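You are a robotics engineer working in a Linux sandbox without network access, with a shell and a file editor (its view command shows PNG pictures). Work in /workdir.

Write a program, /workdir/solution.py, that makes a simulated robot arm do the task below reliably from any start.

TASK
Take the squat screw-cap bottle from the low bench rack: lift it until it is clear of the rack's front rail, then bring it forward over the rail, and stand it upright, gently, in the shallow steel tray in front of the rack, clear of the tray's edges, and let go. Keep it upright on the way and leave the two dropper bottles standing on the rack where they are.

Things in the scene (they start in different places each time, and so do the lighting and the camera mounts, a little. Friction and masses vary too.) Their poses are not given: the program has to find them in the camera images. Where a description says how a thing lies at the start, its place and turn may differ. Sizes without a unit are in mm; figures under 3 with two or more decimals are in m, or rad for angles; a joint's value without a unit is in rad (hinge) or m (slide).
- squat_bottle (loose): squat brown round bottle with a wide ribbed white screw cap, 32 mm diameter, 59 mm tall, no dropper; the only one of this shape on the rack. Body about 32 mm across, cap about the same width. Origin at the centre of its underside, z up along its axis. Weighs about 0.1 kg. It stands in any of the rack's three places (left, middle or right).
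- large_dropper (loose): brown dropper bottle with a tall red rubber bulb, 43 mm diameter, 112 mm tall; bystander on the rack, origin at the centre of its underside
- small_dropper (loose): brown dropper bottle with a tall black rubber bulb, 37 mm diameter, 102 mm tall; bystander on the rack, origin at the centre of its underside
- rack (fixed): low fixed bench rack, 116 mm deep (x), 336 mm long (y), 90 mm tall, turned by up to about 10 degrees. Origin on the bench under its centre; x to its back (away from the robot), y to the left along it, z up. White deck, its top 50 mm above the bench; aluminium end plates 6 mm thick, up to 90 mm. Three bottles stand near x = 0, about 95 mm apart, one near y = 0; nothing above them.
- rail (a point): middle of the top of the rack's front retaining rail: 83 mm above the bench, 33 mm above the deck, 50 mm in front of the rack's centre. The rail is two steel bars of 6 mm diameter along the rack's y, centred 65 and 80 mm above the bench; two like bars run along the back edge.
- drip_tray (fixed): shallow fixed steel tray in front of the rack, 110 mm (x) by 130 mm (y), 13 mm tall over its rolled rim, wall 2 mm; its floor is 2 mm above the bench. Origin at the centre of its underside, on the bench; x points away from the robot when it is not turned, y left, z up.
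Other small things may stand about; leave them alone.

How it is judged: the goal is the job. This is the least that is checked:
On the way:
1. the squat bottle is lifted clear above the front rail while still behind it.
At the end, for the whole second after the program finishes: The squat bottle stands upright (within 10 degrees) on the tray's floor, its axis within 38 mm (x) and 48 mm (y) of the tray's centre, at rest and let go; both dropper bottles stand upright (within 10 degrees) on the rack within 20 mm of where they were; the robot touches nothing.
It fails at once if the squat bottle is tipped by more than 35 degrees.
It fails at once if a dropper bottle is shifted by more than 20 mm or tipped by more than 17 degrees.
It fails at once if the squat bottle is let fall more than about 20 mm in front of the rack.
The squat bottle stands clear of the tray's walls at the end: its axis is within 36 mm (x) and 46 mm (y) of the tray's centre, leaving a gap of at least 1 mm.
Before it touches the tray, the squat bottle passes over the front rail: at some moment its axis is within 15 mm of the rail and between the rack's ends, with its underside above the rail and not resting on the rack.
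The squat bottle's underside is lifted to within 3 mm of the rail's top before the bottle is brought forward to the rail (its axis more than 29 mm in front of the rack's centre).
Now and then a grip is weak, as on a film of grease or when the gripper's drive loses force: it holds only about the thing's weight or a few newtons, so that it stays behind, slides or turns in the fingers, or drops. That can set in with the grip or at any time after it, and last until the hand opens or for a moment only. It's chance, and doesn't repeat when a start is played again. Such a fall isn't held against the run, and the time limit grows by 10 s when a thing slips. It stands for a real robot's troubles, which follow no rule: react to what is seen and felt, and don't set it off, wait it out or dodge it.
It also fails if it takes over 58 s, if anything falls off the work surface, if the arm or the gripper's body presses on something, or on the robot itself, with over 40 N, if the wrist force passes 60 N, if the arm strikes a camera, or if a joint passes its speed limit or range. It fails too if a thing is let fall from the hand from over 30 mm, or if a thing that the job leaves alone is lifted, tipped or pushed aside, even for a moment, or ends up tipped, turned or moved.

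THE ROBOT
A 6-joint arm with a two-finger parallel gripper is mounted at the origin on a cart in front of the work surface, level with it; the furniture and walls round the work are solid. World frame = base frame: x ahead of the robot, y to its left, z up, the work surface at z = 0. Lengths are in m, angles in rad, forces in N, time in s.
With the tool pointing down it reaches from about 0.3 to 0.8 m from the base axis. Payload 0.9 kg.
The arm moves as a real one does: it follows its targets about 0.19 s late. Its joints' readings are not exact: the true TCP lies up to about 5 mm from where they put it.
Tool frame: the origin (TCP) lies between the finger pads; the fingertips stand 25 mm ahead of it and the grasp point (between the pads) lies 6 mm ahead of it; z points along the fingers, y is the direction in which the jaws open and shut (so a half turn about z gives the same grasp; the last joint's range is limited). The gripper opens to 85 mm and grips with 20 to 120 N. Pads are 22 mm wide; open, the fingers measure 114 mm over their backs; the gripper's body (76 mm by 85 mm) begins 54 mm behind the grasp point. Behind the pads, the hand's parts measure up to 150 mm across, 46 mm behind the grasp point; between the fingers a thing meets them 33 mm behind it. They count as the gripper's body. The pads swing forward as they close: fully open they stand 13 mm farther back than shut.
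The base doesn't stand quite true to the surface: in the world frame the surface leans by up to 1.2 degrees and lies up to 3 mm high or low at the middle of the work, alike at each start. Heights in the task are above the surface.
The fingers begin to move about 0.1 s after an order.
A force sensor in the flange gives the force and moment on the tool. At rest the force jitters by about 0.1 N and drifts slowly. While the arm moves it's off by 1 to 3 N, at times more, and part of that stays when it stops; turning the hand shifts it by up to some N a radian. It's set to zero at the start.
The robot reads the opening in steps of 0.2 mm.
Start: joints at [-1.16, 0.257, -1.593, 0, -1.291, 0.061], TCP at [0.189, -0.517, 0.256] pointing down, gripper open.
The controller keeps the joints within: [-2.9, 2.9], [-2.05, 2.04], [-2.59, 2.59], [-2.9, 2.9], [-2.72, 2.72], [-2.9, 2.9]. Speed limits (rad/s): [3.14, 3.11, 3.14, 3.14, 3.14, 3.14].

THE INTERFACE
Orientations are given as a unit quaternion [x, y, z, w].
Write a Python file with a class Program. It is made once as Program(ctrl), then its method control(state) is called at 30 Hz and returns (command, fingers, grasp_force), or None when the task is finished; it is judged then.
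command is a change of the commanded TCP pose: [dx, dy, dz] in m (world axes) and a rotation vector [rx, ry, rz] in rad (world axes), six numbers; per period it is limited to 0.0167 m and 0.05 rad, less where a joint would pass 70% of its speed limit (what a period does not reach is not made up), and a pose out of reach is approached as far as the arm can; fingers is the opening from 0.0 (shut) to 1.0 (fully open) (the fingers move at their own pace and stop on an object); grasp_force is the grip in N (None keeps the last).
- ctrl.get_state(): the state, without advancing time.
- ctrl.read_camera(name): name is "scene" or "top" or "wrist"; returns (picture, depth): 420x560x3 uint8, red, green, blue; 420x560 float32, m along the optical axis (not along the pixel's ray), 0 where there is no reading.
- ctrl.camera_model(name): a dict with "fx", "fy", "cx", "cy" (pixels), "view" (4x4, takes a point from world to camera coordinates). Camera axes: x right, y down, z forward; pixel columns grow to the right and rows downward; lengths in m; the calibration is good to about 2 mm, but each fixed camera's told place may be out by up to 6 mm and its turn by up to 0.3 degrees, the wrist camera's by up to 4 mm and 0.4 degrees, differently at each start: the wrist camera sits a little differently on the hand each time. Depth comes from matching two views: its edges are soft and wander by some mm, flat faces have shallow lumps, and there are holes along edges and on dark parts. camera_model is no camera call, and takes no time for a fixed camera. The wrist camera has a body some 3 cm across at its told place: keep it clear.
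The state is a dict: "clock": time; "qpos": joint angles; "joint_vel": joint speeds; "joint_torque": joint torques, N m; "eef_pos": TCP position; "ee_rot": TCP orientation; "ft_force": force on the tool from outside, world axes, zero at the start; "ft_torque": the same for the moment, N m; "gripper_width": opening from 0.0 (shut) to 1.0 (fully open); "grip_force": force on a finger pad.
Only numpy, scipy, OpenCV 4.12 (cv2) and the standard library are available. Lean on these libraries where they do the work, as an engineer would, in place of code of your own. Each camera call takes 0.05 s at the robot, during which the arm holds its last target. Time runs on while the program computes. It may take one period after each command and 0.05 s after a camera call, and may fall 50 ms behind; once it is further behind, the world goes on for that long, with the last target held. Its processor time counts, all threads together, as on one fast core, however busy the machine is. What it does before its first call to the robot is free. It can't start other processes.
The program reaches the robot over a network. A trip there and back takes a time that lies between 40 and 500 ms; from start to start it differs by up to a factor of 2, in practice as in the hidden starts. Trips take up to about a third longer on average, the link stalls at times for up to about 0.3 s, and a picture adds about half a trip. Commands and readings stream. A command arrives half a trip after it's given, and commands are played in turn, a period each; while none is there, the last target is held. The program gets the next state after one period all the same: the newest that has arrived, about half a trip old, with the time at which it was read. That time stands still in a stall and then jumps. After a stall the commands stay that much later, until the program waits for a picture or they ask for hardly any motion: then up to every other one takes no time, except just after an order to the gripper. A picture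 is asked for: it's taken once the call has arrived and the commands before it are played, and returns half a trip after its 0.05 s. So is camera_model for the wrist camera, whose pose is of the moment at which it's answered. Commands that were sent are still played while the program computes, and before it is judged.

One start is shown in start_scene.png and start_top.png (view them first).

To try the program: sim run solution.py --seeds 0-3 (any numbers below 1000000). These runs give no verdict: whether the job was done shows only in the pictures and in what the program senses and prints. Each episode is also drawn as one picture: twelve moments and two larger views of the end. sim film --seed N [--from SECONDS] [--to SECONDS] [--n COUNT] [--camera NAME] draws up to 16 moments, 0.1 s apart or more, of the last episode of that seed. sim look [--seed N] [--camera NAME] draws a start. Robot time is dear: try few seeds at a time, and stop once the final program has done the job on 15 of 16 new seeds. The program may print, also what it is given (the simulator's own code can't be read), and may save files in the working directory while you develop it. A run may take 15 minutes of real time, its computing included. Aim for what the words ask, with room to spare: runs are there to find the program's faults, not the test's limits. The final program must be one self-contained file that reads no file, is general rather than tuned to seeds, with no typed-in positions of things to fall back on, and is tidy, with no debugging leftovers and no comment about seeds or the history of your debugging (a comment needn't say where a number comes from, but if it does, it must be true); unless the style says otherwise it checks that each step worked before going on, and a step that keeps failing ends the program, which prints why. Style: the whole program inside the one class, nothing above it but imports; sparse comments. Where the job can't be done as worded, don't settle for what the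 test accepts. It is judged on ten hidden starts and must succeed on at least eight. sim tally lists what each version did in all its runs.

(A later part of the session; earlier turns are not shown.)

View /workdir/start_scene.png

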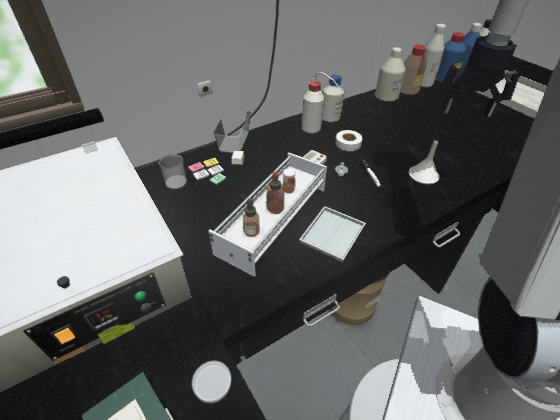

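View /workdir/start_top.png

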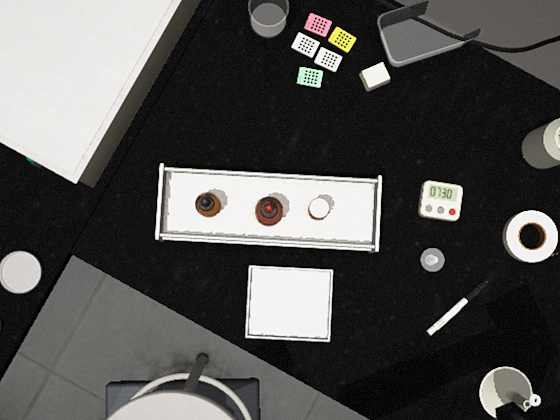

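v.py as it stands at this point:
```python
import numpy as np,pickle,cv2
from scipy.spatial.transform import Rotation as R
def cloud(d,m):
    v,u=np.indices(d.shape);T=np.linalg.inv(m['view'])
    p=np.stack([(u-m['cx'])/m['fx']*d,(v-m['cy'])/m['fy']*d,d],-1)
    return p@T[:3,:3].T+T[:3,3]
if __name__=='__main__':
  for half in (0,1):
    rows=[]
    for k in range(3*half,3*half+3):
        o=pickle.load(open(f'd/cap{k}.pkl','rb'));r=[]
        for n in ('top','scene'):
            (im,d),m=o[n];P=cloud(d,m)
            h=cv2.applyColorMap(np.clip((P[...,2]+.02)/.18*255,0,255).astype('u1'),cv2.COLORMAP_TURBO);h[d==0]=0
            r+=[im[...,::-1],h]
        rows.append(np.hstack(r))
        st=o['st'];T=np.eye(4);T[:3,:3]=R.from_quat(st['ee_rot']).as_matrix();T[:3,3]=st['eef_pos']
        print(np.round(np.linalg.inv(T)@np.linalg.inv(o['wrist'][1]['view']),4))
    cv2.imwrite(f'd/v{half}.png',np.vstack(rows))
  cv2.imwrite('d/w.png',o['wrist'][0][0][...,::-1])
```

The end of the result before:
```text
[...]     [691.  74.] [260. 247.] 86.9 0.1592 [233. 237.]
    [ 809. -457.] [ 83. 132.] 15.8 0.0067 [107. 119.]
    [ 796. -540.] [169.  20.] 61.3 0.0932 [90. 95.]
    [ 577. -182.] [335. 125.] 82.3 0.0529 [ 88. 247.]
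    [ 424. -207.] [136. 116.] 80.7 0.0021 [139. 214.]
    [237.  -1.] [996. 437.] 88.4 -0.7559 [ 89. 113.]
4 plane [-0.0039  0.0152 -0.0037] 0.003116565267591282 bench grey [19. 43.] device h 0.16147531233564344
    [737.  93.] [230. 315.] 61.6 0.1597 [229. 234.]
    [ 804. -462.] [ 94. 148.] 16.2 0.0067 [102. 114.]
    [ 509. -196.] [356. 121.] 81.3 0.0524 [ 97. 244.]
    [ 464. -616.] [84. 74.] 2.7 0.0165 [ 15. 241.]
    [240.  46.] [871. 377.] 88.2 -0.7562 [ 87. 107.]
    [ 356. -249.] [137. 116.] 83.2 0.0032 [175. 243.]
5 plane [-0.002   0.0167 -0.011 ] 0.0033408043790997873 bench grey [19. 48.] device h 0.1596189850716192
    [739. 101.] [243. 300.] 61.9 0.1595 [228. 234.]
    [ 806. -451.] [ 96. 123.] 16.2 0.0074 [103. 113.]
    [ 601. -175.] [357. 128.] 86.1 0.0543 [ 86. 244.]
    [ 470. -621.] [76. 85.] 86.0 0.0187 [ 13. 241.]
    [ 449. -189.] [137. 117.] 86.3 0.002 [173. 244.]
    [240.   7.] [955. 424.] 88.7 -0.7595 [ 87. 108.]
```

```bash
cd /workdir; cat > ex.py <<'E'
import numpy as np, pickle, glob, cv2
from scipy import ndimage as ni
from scipy.spatial.transform import Rotation as R
def cloud(d,m):
    v,u=np.indices(d.shape);T=np.linalg.inv(m['view'])
    p=np.stack([(u-m['cx'])/m['fx']*d,(v-m['cy'])/m['fy']*d,d],-1)
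    return p@T[:3,:3].T+T[:3,3]
class Program:
    def __init__(s,c):
        s.c=c; s.g=s.run(); s.f=1.; s.log=[]; s.shots=[]
    def control(s,st):
        s.st=st
        try: cmd=next(s.g)
        except StopIteration:
            k=len(glob.glob('d/ex*.pkl')); pickle.dump((s.log,s.shots),open(f'd/ex{k}.pkl','wb')); return None
        s.log.append((st,s.p.copy()))
        return cmd,s.f,40
    def move(s,p,yaw,T):
        r=R.from_euler('z',yaw)*R.from_euler('x',np.pi)
        dp=p-s.p; dr=(r*s.r.inv()).as_rotvec(); n=int(T*30); l=0
        for i in range(1,n+1):
            t=i/n; a=t*t*(3-2*t); s.p=s.p+dp*(a-l); yield np.r_[dp,dr]*(a-l); l=a
        s.r=r
        for i in range(28): yield np.zeros(6)
    def shot(s,n='wrist'):
        o=(s.c.read_camera(n),s.c.camera_model(n),s.c.get_state()); s.shots.append(o)
        print(n,o[2]['clock'],np.round((o[2]['eef_pos']-s.p)*1000,2),np.round(o[2]['qpos'],2),np.round(o[2]['ft_force'],2)); return o
    def run(s):
        s.p=s.st['eef_pos'].copy(); s.r=R.from_quat(s.st['ee_rot'])
        (im,d),m,_=s.shot('top'); P=cloud(d,m); g=im.max(2)
        L,n=ni.label(ni.binary_fill_holes(g>80))
        for i in range(1,n+1):
            q=(L==i)&(d>0)
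            if q.sum()>5000 and .03<np.median(P[q][:,2])<.08: break
        Q=P[q]; c=Q[:,:2].mean(0); y=np.linalg.svd(Q[:,:2]-c,full_matrices=False)[2][0]; y*=np.sign(y[1]); yaw=np.arctan2(y[1],y[0])-np.pi
        z=np.median(Q[:,2]); best=[]
        for o in (-.095,0,.095):
            b=q&(np.linalg.norm(P[...,:2]-c-o*y,axis=-1)<.025)&(P[...,2]>z+.035)
            best.append((np.median(g[b]),np.median(P[b],0)))
        b=max(best,key=lambda t:t[0])[1]; print(best)
        yield from s.move(np.r_[b[:2],.21],yaw+np.pi/2,2.8); s.shot()
        yield from s.move(np.r_[b[:2],.21],yaw,1.6); s.shot()
        s.f=.6
        yield from s.move(np.r_[b[:2],.16],yaw,.8); s.shot(); s.shot('scene')
        yield from s.move(np.r_[b[:2],.21],yaw,.8)
        yield from s.move(np.r_[c+.15*np.array([-y[1],y[0]]),.21],yaw,1.2); s.shot()
E
sim run ex.py --seeds 0-2
cat > v2.py <<'E'
import numpy as np,pickle,cv2,sys
from v import cloud
for k in range(3):
    log,sh=pickle.load(open(f'd/ex{k}.pkl','rb'));c=[]
    for (im,d),m,st in [sh[i] for i in (1,2,3,5)]:
        P=cloud(d,m);h=cv2.applyColorMap(np.clip((P[...,2]+.02)/.18*255,0,255).astype('u1'),cv2.COLORMAP_TURBO);h[d==0]=0
        c.append(np.vstack([im[...,::-1],h]))
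    cv2.imwrite(f'd/e{k}.png',np.hstack(c))
E
python3 v2.py
```

View /workdir/d/e0.png

View /workdir/d/e1.png

```text
seed 0: ran (17.57 s, 0.07 s of it while the program computed)
  peaks (forces smoothed over 0.04 s; joint_speed as a share of its limit): {'wrist_N': 1.13, 'joint_speed': 0.65}
  printed:
    numpy/_core/fromnumeric.py:3860: RuntimeWarning: Mean of empty slice.
      return _methods._mean(a, axis=axis, dtype=dtype,
    numpy/_core/_methods.py:144: RuntimeWarning: invalid value encountered in scalar divide
      ret = ret.dtype.type(ret / rcount)
    numpy/_core/_methods.py:136: RuntimeWarning: invalid value encountered in divide
      ret = um.true_divide(
    top 0.3417 [ 0.    0.01 -0.01] [-1.16  0.26 -1.59  0.   -1.29  0.06] [-0.09  0.07  0.13]
    [(np.float64(114.0), array([ 0.77015189, -0.58529523,  0.12487997])), (np.float64(115.0), array([ 0.80970855, -0.51570955,  0.10940424])), (np.float64(nan), array([nan, nan, nan]))]
    wrist 4.975 [-82.64  43.46 -17.34] [-0.54  1.33  0.    0.   -1.74 -0.36] [-4.82 -1.76 -0.57]
    wrist 8.3833 [-94.2   50.72 -20.57] [-0.51  1.34 -0.01 -0.07 -1.79  1.22] [ 2.55 -0.69 -0.76]
    wrist 10.925 [-94.19  50.74 -20.57] [-0.51  1.56  0.3  -0.07 -1.87  1.21] [ 2.03 -1.11  0.05]
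    scene 11.45 [-94.25  50.65 -20.56] [-0.51  1.56  0.3  -0.07 -1.87  1.21] [ 1.89 -1.05  0.24]
    wrist 16.1083 [-94.21  50.7  -20.57] [-0.59  1.92  1.17 -0.1  -2.38  1.09] [ 2.39 -1.2  -0.46]
seed 1: ran (19.16 s, 0.06 s of it while the program computed)
  peaks (forces smoothed over 0.04 s; joint_speed as a share of its limit): {'wrist_N': 0.74, 'joint_speed': 0.44}
  printed:
    top 0.4583 [0. 0. 0.] [-1.16  0.26 -1.59  0.   -1.29  0.06] [-0.3  -0.31 -0.27]
    [(np.float64(105.0), array([ 0.53253027, -0.31355263,  0.10836541])), (np.float64(245.0), array([ 0.51962655, -0.221507  ,  0.09905877])), (np.float64(71.0), array([ 0.51054247, -0.13242644,  0.10704761]))]
    wrist 5.3667 [ 0.09 -0.28  0.56] [-0.34  0.33 -1.61  0.   -1.2  -0.5 ] [0.66 3.86 0.18]
    wrist 9.0667 [ 0.19 -0.29  0.52] [-0.34  0.33 -1.61 -0.   -1.21  1.08] [-0.73 -0.2   0.21]
    wrist 11.9 [ 0.07 -0.35  0.56] [-0.34  0.38 -1.66 -0.   -1.1   1.08] [-0.27  0.14  0.49]
    scene 12.6333 [ 0.07 -0.35  0.56] [-0.34  0.38 -1.66 -0.   -1.1   1.08] [-0.28 -0.1   0.76]
    wrist 17.625 [ 0.1  -0.27  0.55] [-0.5   0.06 -1.93 -0.   -1.16  0.92] [-0.29 -0.08  0.18]
seed 2: ran (16.74 s, 0.05 s of it while the program computed)
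  peaks (forces smoothed over 0.04 s; joint_speed as a share of its limit): {'wrist_N': 0.74, 'joint_speed': 0.44}
  printed:
    top 0.2833 [-0.01  0.   -0.  ] [-1.16  0.26 -1.59  0.   -1.29  0.06] [-0.24  0.01 -0.25]
    [(np.float64(95.0), array([ 0.55278269, -0.26683087,  0.11752887])), (np.float64(80.0), array([ 0.57295041, -0.17996347,  0.11523845])), (np.float64(247.0), array([ 0.59112669, -0.0802819 ,  0.10664151]))]
    wrist 4.725 [ 0.09 -0.24  0.55] [-0.08  0.4  -1.51  0.   -1.23  0.06] [-0.19  0.5   0.46]
    wrist 7.9333 [ 0.09 -0.26  0.55] [-0.08  0.4  -1.51 -0.   -1.23  1.63] [-0.67 -0.93  0.25]
    wrist 10.4083 [ 0.09 -0.36  0.56] [-0.08  0.45 -1.56 -0.   -1.13  1.63] [-0.42 -0.49  0.67]
    scene 10.825 [ 0.09 -0.36  0.57] [-0.08  0.45 -1.56 -0.   -1.13  1.63] [-0.33 -0.6   0.36]
    wrist 15.3333 [ 0.07 -0.36  0.56] [-0.29  0.06 -1.92 -0.   -1.16  1.42] [-0.08 -0.08  0.15]
seed 0 drawn, picture: /workdir/pics/film_9_0.png
seed 1 drawn, picture: /workdir/pics/film_9_1.png
seed 2 drawn, picture: /workdir/pics/film_9_2.png
3 run
```

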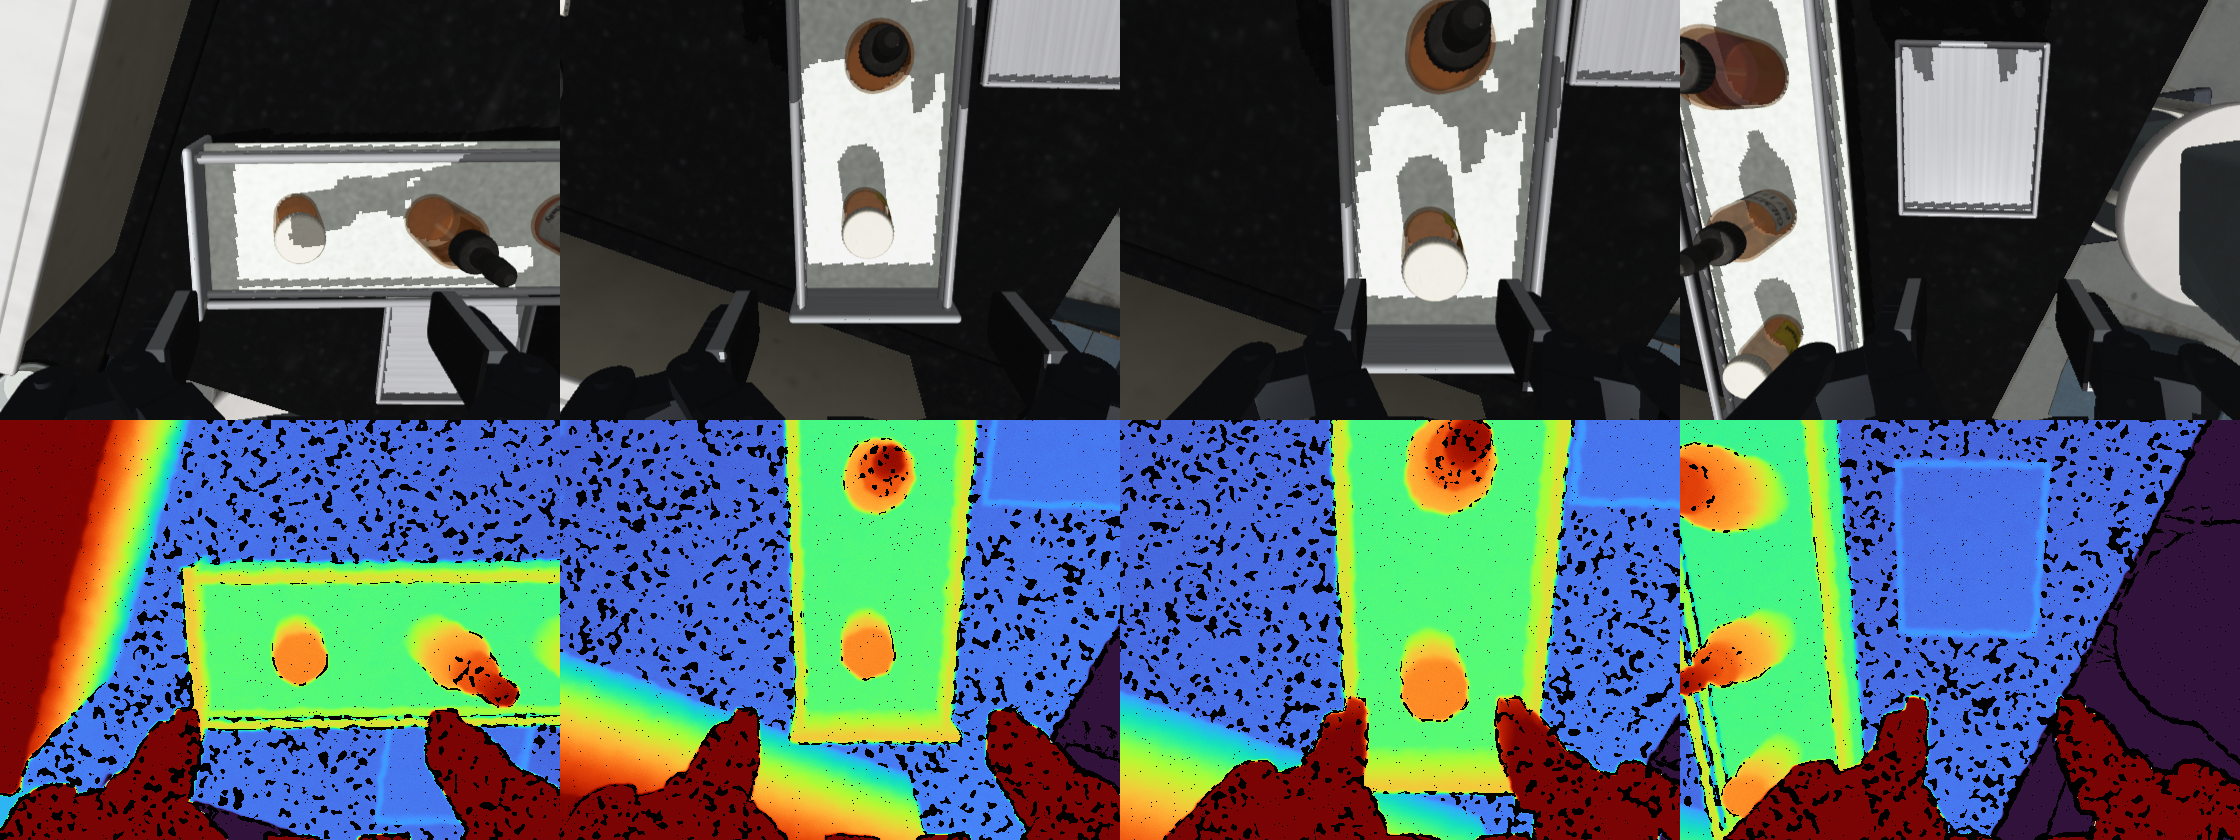

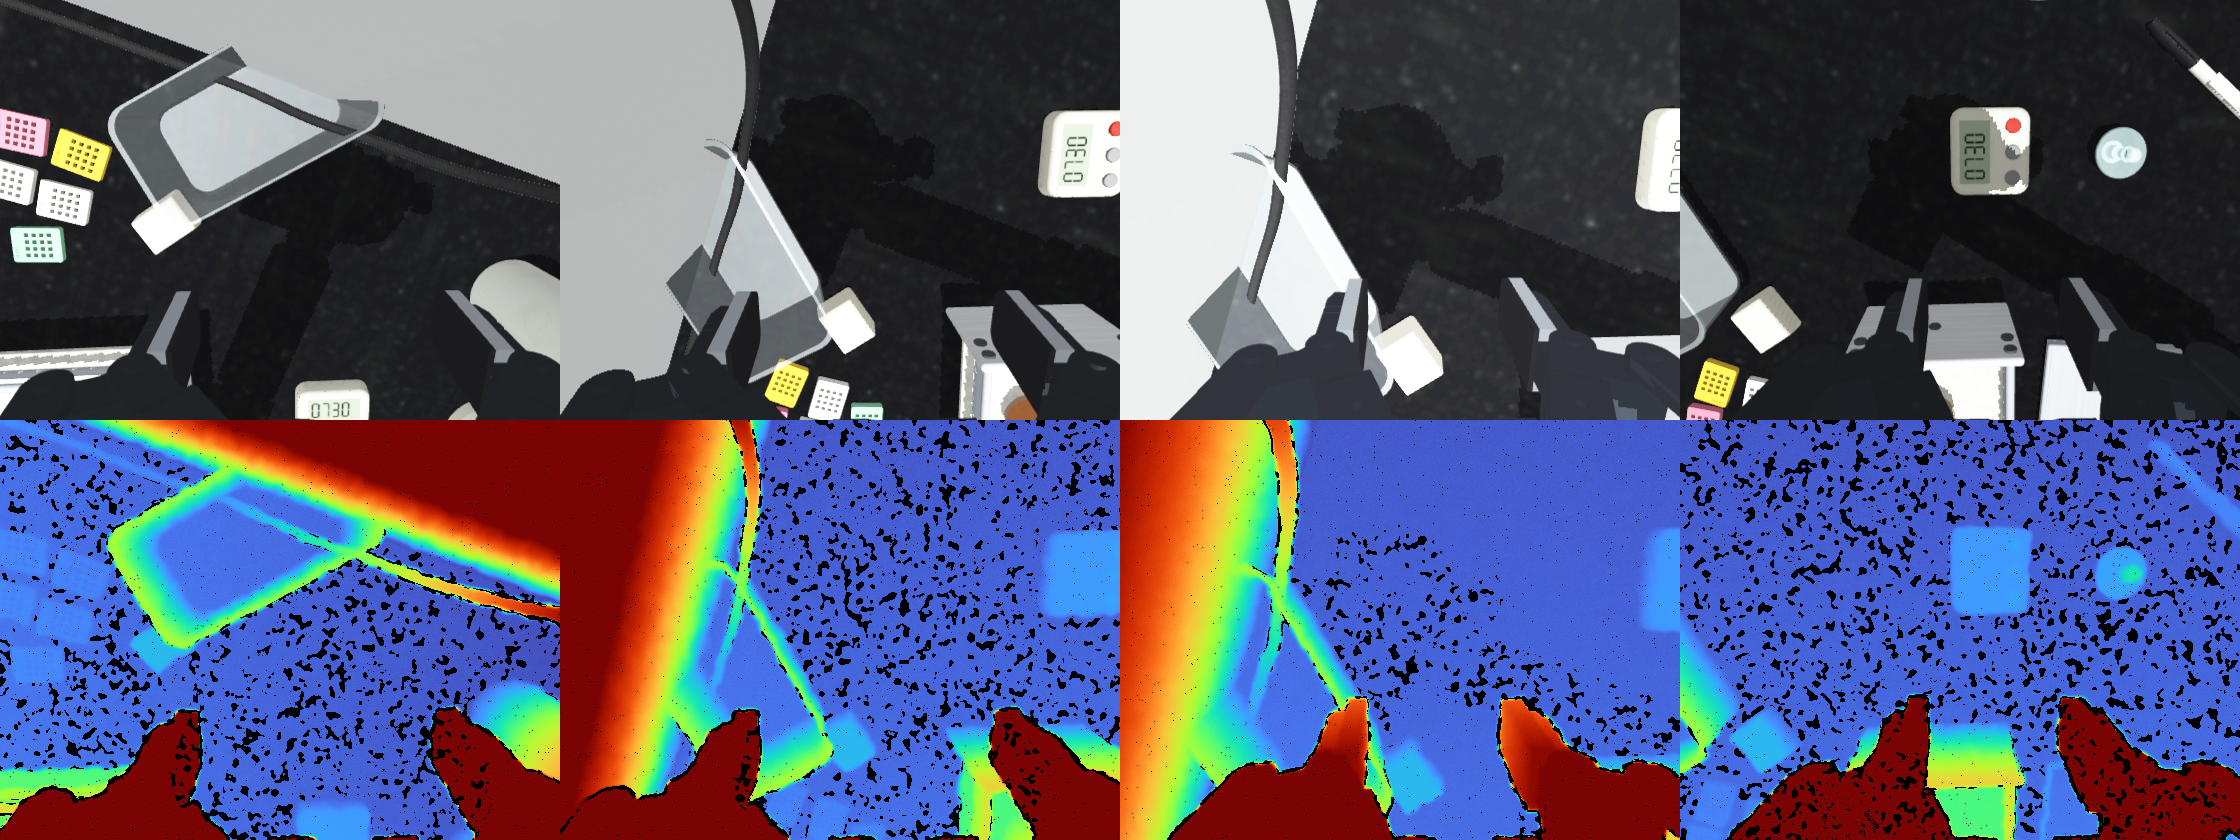

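```bash
cd /workdir; cat > p2.py <<'E'
import numpy as np,pickle,cv2
from v import cloud
from scipy import ndimage as ni
from scipy.spatial.transform import Rotation as R
np.set_printoptions(precision=1,suppress=True)
def plane(Q,o):
    A=np.c_[Q[:,:2]-o,np.ones(len(Q))];w=np.ones(len(Q),bool)
    for i in range(5):
        c=np.linalg.lstsq(A[w],Q[w,2],rcond=None)[0];r=Q[:,2]-A@c;w=abs(r)<2*r[w].std()
    return c*1000,r[w].std()*1000
crops=[]
for k in (0,2):
    log,sh=pickle.load(open(f'd/ex{k}.pkl','rb'))
    for i in (1,2,3,5):
        (im,d),m,st=sh[i];P=cloud(d,m);t=st['eef_pos'];ok=d>0
        print(k,i,'tcp',t*1000,'deck',*plane(P[ok&(abs(P[...,2]-.052)<.01)],t[:2]),'bench',*plane(P[ok&(abs(P[...,2])<.012)&(im.max(2)<60)],t[:2]))
        if i==5:
            print('tray',*plane(P[ok&(abs(P[...,2])<.012)&(im.max(2)>90)],t[:2]));continue
        n=ok&(np.linalg.norm(P[...,:2]-t[:2],axis=-1)<.03)&(abs(P[...,2]-.11)<.012)
        z=np.percentile(P[n][:,2],70);n&=abs(P[...,2]-z)<.003
        Q=P[n];print('   cap',Q.mean(0)*1000,np.median(Q[:,2])*1000,cv2.minEnclosingCircle(Q[:,:2].astype('f4')*1000), cv2.minAreaRect(Q[:,:2].astype('f4')*1000)[1])
        if i==3: crops.append(cv2.resize(im[170:340,200:430,::-1],None,fx=3,fy=3))
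        L=(P-t)@R.from_quat(st['ee_rot']).as_matrix()
        if i==3:
          for z0 in range(-50,30,8):
            f=ok&(abs(L[...,2]*1000-z0)<4)&(abs(L[...,0])<.04)
            if f.sum()>10:
                y=L[f][:,1]*1000;print('     z',z0,np.percentile(y[y<0],[1,99]) if (y<0).any() else 0,np.percentile(y[y>0],[1,99]) if (y>0).any() else 0, np.percentile(L[f][:,0]*1000,[1,99]))
    (im,d),m,st=sh[5];crops.append(cv2.resize(im[250:420,0:230,::-1],None,fx=3,fy=3))
    for s,p in log[70:125:3]: print(round(s['clock'],2),(s['eef_pos']-p)*1000,s['ft_force'])
    print([ (round(s['clock'],2),round(s['gripper_width'],2)) for s,p in log[186:215:2]])
cv2.imwrite('d/c.png',np.vstack([np.hstack(crops[:2]),np.hstack(crops[2:])]))
E
python3 p2.py
```

View /workdir/d/c.png

View /workdir/pics/film_9_2.png

```text
0 1 tcp [591.2 -80.5 210.5] deck [-3.8 12.6 54.6] 0.5873771719507939 bench [-4.2 12.2  4.5] 0.5901014242341797
   cap [585.8 -79.9 113. ] 113.06809653293678 ((585.0117797851562, -79.7915267944336), 15.106760025024414) (29.192684173583984, 27.665842056274414)
0 2 tcp [591.2 -80.5 210.5] deck [-7.4 17.5 54.6] 0.6051318189393905 bench [-7.1 17.2  4.5] 0.5934389721706314
   cap [586.7 -77.9 113.1] 113.1414367642353 ((586.6204223632812, -76.7174072265625), 15.022831916809082) (27.69476890563965, 28.300792694091797)
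0 3 tcp [591.2 -80.6 160.6] deck [-7.2 16.9 54.5] 0.553032277217942 bench [-7.1 16.9  4.5] 0.5492211799628796
   cap [587.4 -78.3 113. ] 113.08657162853439 ((597.099609375, -75.66736602783203), 24.075603485107422) (46.0386848449707, 29.28784942626953)
     z -50 [-60.3 -11.9] [10.5 48.8] [ 6.2 15. ]
     z -42 [-63.  -11.7] [11.2 53.7] [ 0.9 14.7]
     z -34 [-60.8 -21.4] [22.7 56.7] [-8.1 10.7]
     z -26 [-66.9 -22.3] [25.1 60.9] [-12.9  10.9]
     z -18 [-70.2 -13.9] [25.5 65.7] [-20.7  10.4]
     z -10 [-76.6 -24.7] [25.3 65.4] [-21.6   8.6]
     z -2 [-69. -25.] [25.7 73.5] [-19.1   8.7]
     z 6 [-63.4 -25. ] [25.9 69.1] [-19.3   8.9]
     z 14 [-67.6 -25.1] [25.6 72.1] [-29.7   8.9]
     z 22 [-68.  -25.4] [25.9 77.4] [-35.4   7.1]
0 5 tcp [ 422.1 -158.9  210.6] deck [-7.4 17.5 53.3] 0.5879893609085901 bench [-6.2 17.3  3.2] 0.5951348495625147
tray [-6.2 17.8  5.2] 0.6048471014574194
2.67 [-75.  -79.3  10.4] [-1.   0.8 -0.7]
2.76 [-69.8 -73.9   9.8] [ 0.   1.8 -1.4]
2.88 [-57.4 -61.    8.5] [-0.7  1.  -0.4]
2.96 [-49.4 -52.7   7.6] [-0.4  0.4  0.2]
3.08 [-36.1 -37.9   6.1] [-0.3  0.7 -0.1]
3.17 [-25.2 -26.6   4.7] [0.3 1.  0.2]
3.26 [-16.1 -17.2   3.1] [-0.3  0.4 -0.7]
3.37 [-8.2 -8.9  1.6] [-0.1  0.8  0.1]
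3.48 [-3.4 -3.8  0.8] [-0.5  0.9  0.1]
3.58 [-1.4 -1.7  0.6] [-0.1  0.9  0.3]
3.67 [-0.6 -1.1  0.7] [-0.1  0.4  0.4]
3.77 [-0.2 -0.8  0.8] [-0.7  0.7  0.2]
3.84 [-0.1 -0.7  0.8] [-0.5  0.9  0.4]
3.98 [-0.  -0.5  0.7] [-0.4  0.6  0.4]
4.08 [ 0.  -0.4  0.6] [-0.2  0.5  0.2]
4.82 [ 0.1 -0.2  0.5] [-0.3  0.7  0.3]
4.93 [ 0.1 -0.2  0.5] [-0.1  0.5  0.5]
5.03 [ 0.1 -0.2  0.5] [-0.7  0.7  0.1]
5.13 [ 0.1 -0.2  0.5] [-0.4  0.5  0.2]
[(7.18, 1.0), (7.26, 1.0), (8.0, 1.0), (8.06, 1.0), (8.12, 1.0), (8.19, 1.0), (8.26, 1.0), (8.32, 0.95), (8.4, 0.83), (8.47, 0.72), (8.53, 0.62), (8.6, 0.6), (8.65, 0.6), (8.71, 0.6), (8.79, 0.6)]
2 1 tcp [ 519.7 -221.8  210.6] deck [-4.7 17.1 52.8] 0.5845396395299585 bench [-5.1 17.1  2.6] 0.6021299318594295
   cap [ 528.8 -220.5  111.3] 111.37150051552496 ((528.166015625, -221.38987731933594), 14.937955856323242) (28.707109451293945, 27.911762237548828)
2 2 tcp [ 519.8 -221.8  210.5] deck [-2.1 18.7 52.8] 0.5741047058344242 bench [-2.4 18.6  2.6] 0.5842963807979596
   cap [ 532.1 -222.7  111.4] 111.45696666290361 ((531.9849853515625, -221.6595458984375), 15.08362865447998) (26.93720245361328, 29.767940521240234)
2 3 tcp [ 519.7 -221.9  160.6] deck [-2.3 18.7 52.9] 0.5322220382659757 bench [-2.4 18.8  2.7] 0.5414804430866245
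   cap [ 532.8 -222.6  111.5] 111.5320025224768 ((532.055419921875, -221.6858367919922), 15.140499114990234) (29.036174774169922, 28.01811408996582)
     z -50 [-63.9 -10.5] [ 4.  47.7] [ 6.9 16.5]
     z -42 [-66.3 -10.2] [ 6.3 52.3] [ 1.1 16.1]
     z -34 [-62.2 -23.4] [20.3 54.6] [-7.3 11.9]
     z -26 [-69.6 -23.1] [22.2 59.8] [-11.6  12.4]
     z -18 [-82.6 -10.7] [22.6 62.7] [-19.1  11.5]
     z -10 [-86.3 -25.8] [22.5 71.9] [-22.2  10.2]
     z -2 [-64.6 -27.4] [22.7 67.8] [-24.2  10. ]
     z 6 [-75.8 -27.5] [22.5 71.8] [-19.2  10. ]
     z 14 [-63.1 -27.7] [22.8 74.9] [-23.    9.7]
     z 22 [-85.5 -28.6] [23.4 81.2] [-28.2   8. ]
2 5 tcp [ 376.  -242.9  210.6] deck [-2.3 19.2 52.5] 0.5989712309038459 bench [-1.8 18.9  2.2] 0.5938255224419512
tray [ 3.2 16.2  3.9] 0.6386287258178851
2.83 [-96.8 -84.1  14.8] [0.9 2.1 0.4]
2.92 [-88.6 -76.8  13.7] [0.4 2.4 0.4]
3.05 [-75.4 -64.9  11.9] [ 0.9  1.8 -0.6]
3.16 [-63.8 -54.5  10.3] [ 1.7  2.4 -0.1]
3.23 [-55.9 -47.3   9.2] [ 1.6  3.4 -1. ]
3.3 [-47.5 -40.1   8.1] [ 0.5  3.3 -0.3]
3.38 [-38.2 -32.6   6.8] [ 0.6  3.2 -0.3]
3.55 [-19.9 -17.6   3.5] [ 1.   4.1 -0.5]
3.66 [-11.4 -10.5   2.1] [ 0.6  3.6 -0.8]
3.74 [-6.5 -6.3  1.4] [ 1.4  4.  -0. ]
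3.83 [-2.9 -3.2  0.9] [ 0.8  4.  -0.4]
3.95 [-0.7 -1.5  0.7] [ 0.6  3.6 -0.2]
4.05 [-0.1 -1.1  0.7] [ 0.4  3.9 -0. ]
4.16 [ 0.2 -0.9  0.7] [0.5 3.7 0.1]
4.24 [ 0.3 -0.8  0.7] [0.7 4.  0. ]
5.48 [ 0.1 -0.3  0.6] [ 0.5  4.  -0.3]
5.59 [ 0.1 -0.3  0.6] [ 0.7  3.8 -0.2]
5.67 [ 0.1 -0.3  0.5] [ 0.7  3.9 -0. ]
5.78 [ 0.1 -0.3  0.5] [ 0.2  4.  -0. ]
[(7.84, 1.0), (7.92, 1.0), (9.12, 1.0), (9.18, 1.0), (9.25, 1.0), (9.34, 1.0), (9.4, 1.0), (9.43, 1.0), (9.5, 1.0), (9.59, 1.0), (9.65, 0.92), (9.72, 0.82), (9.78, 0.7), (9.86, 0.6), (9.93, 0.6)]
```

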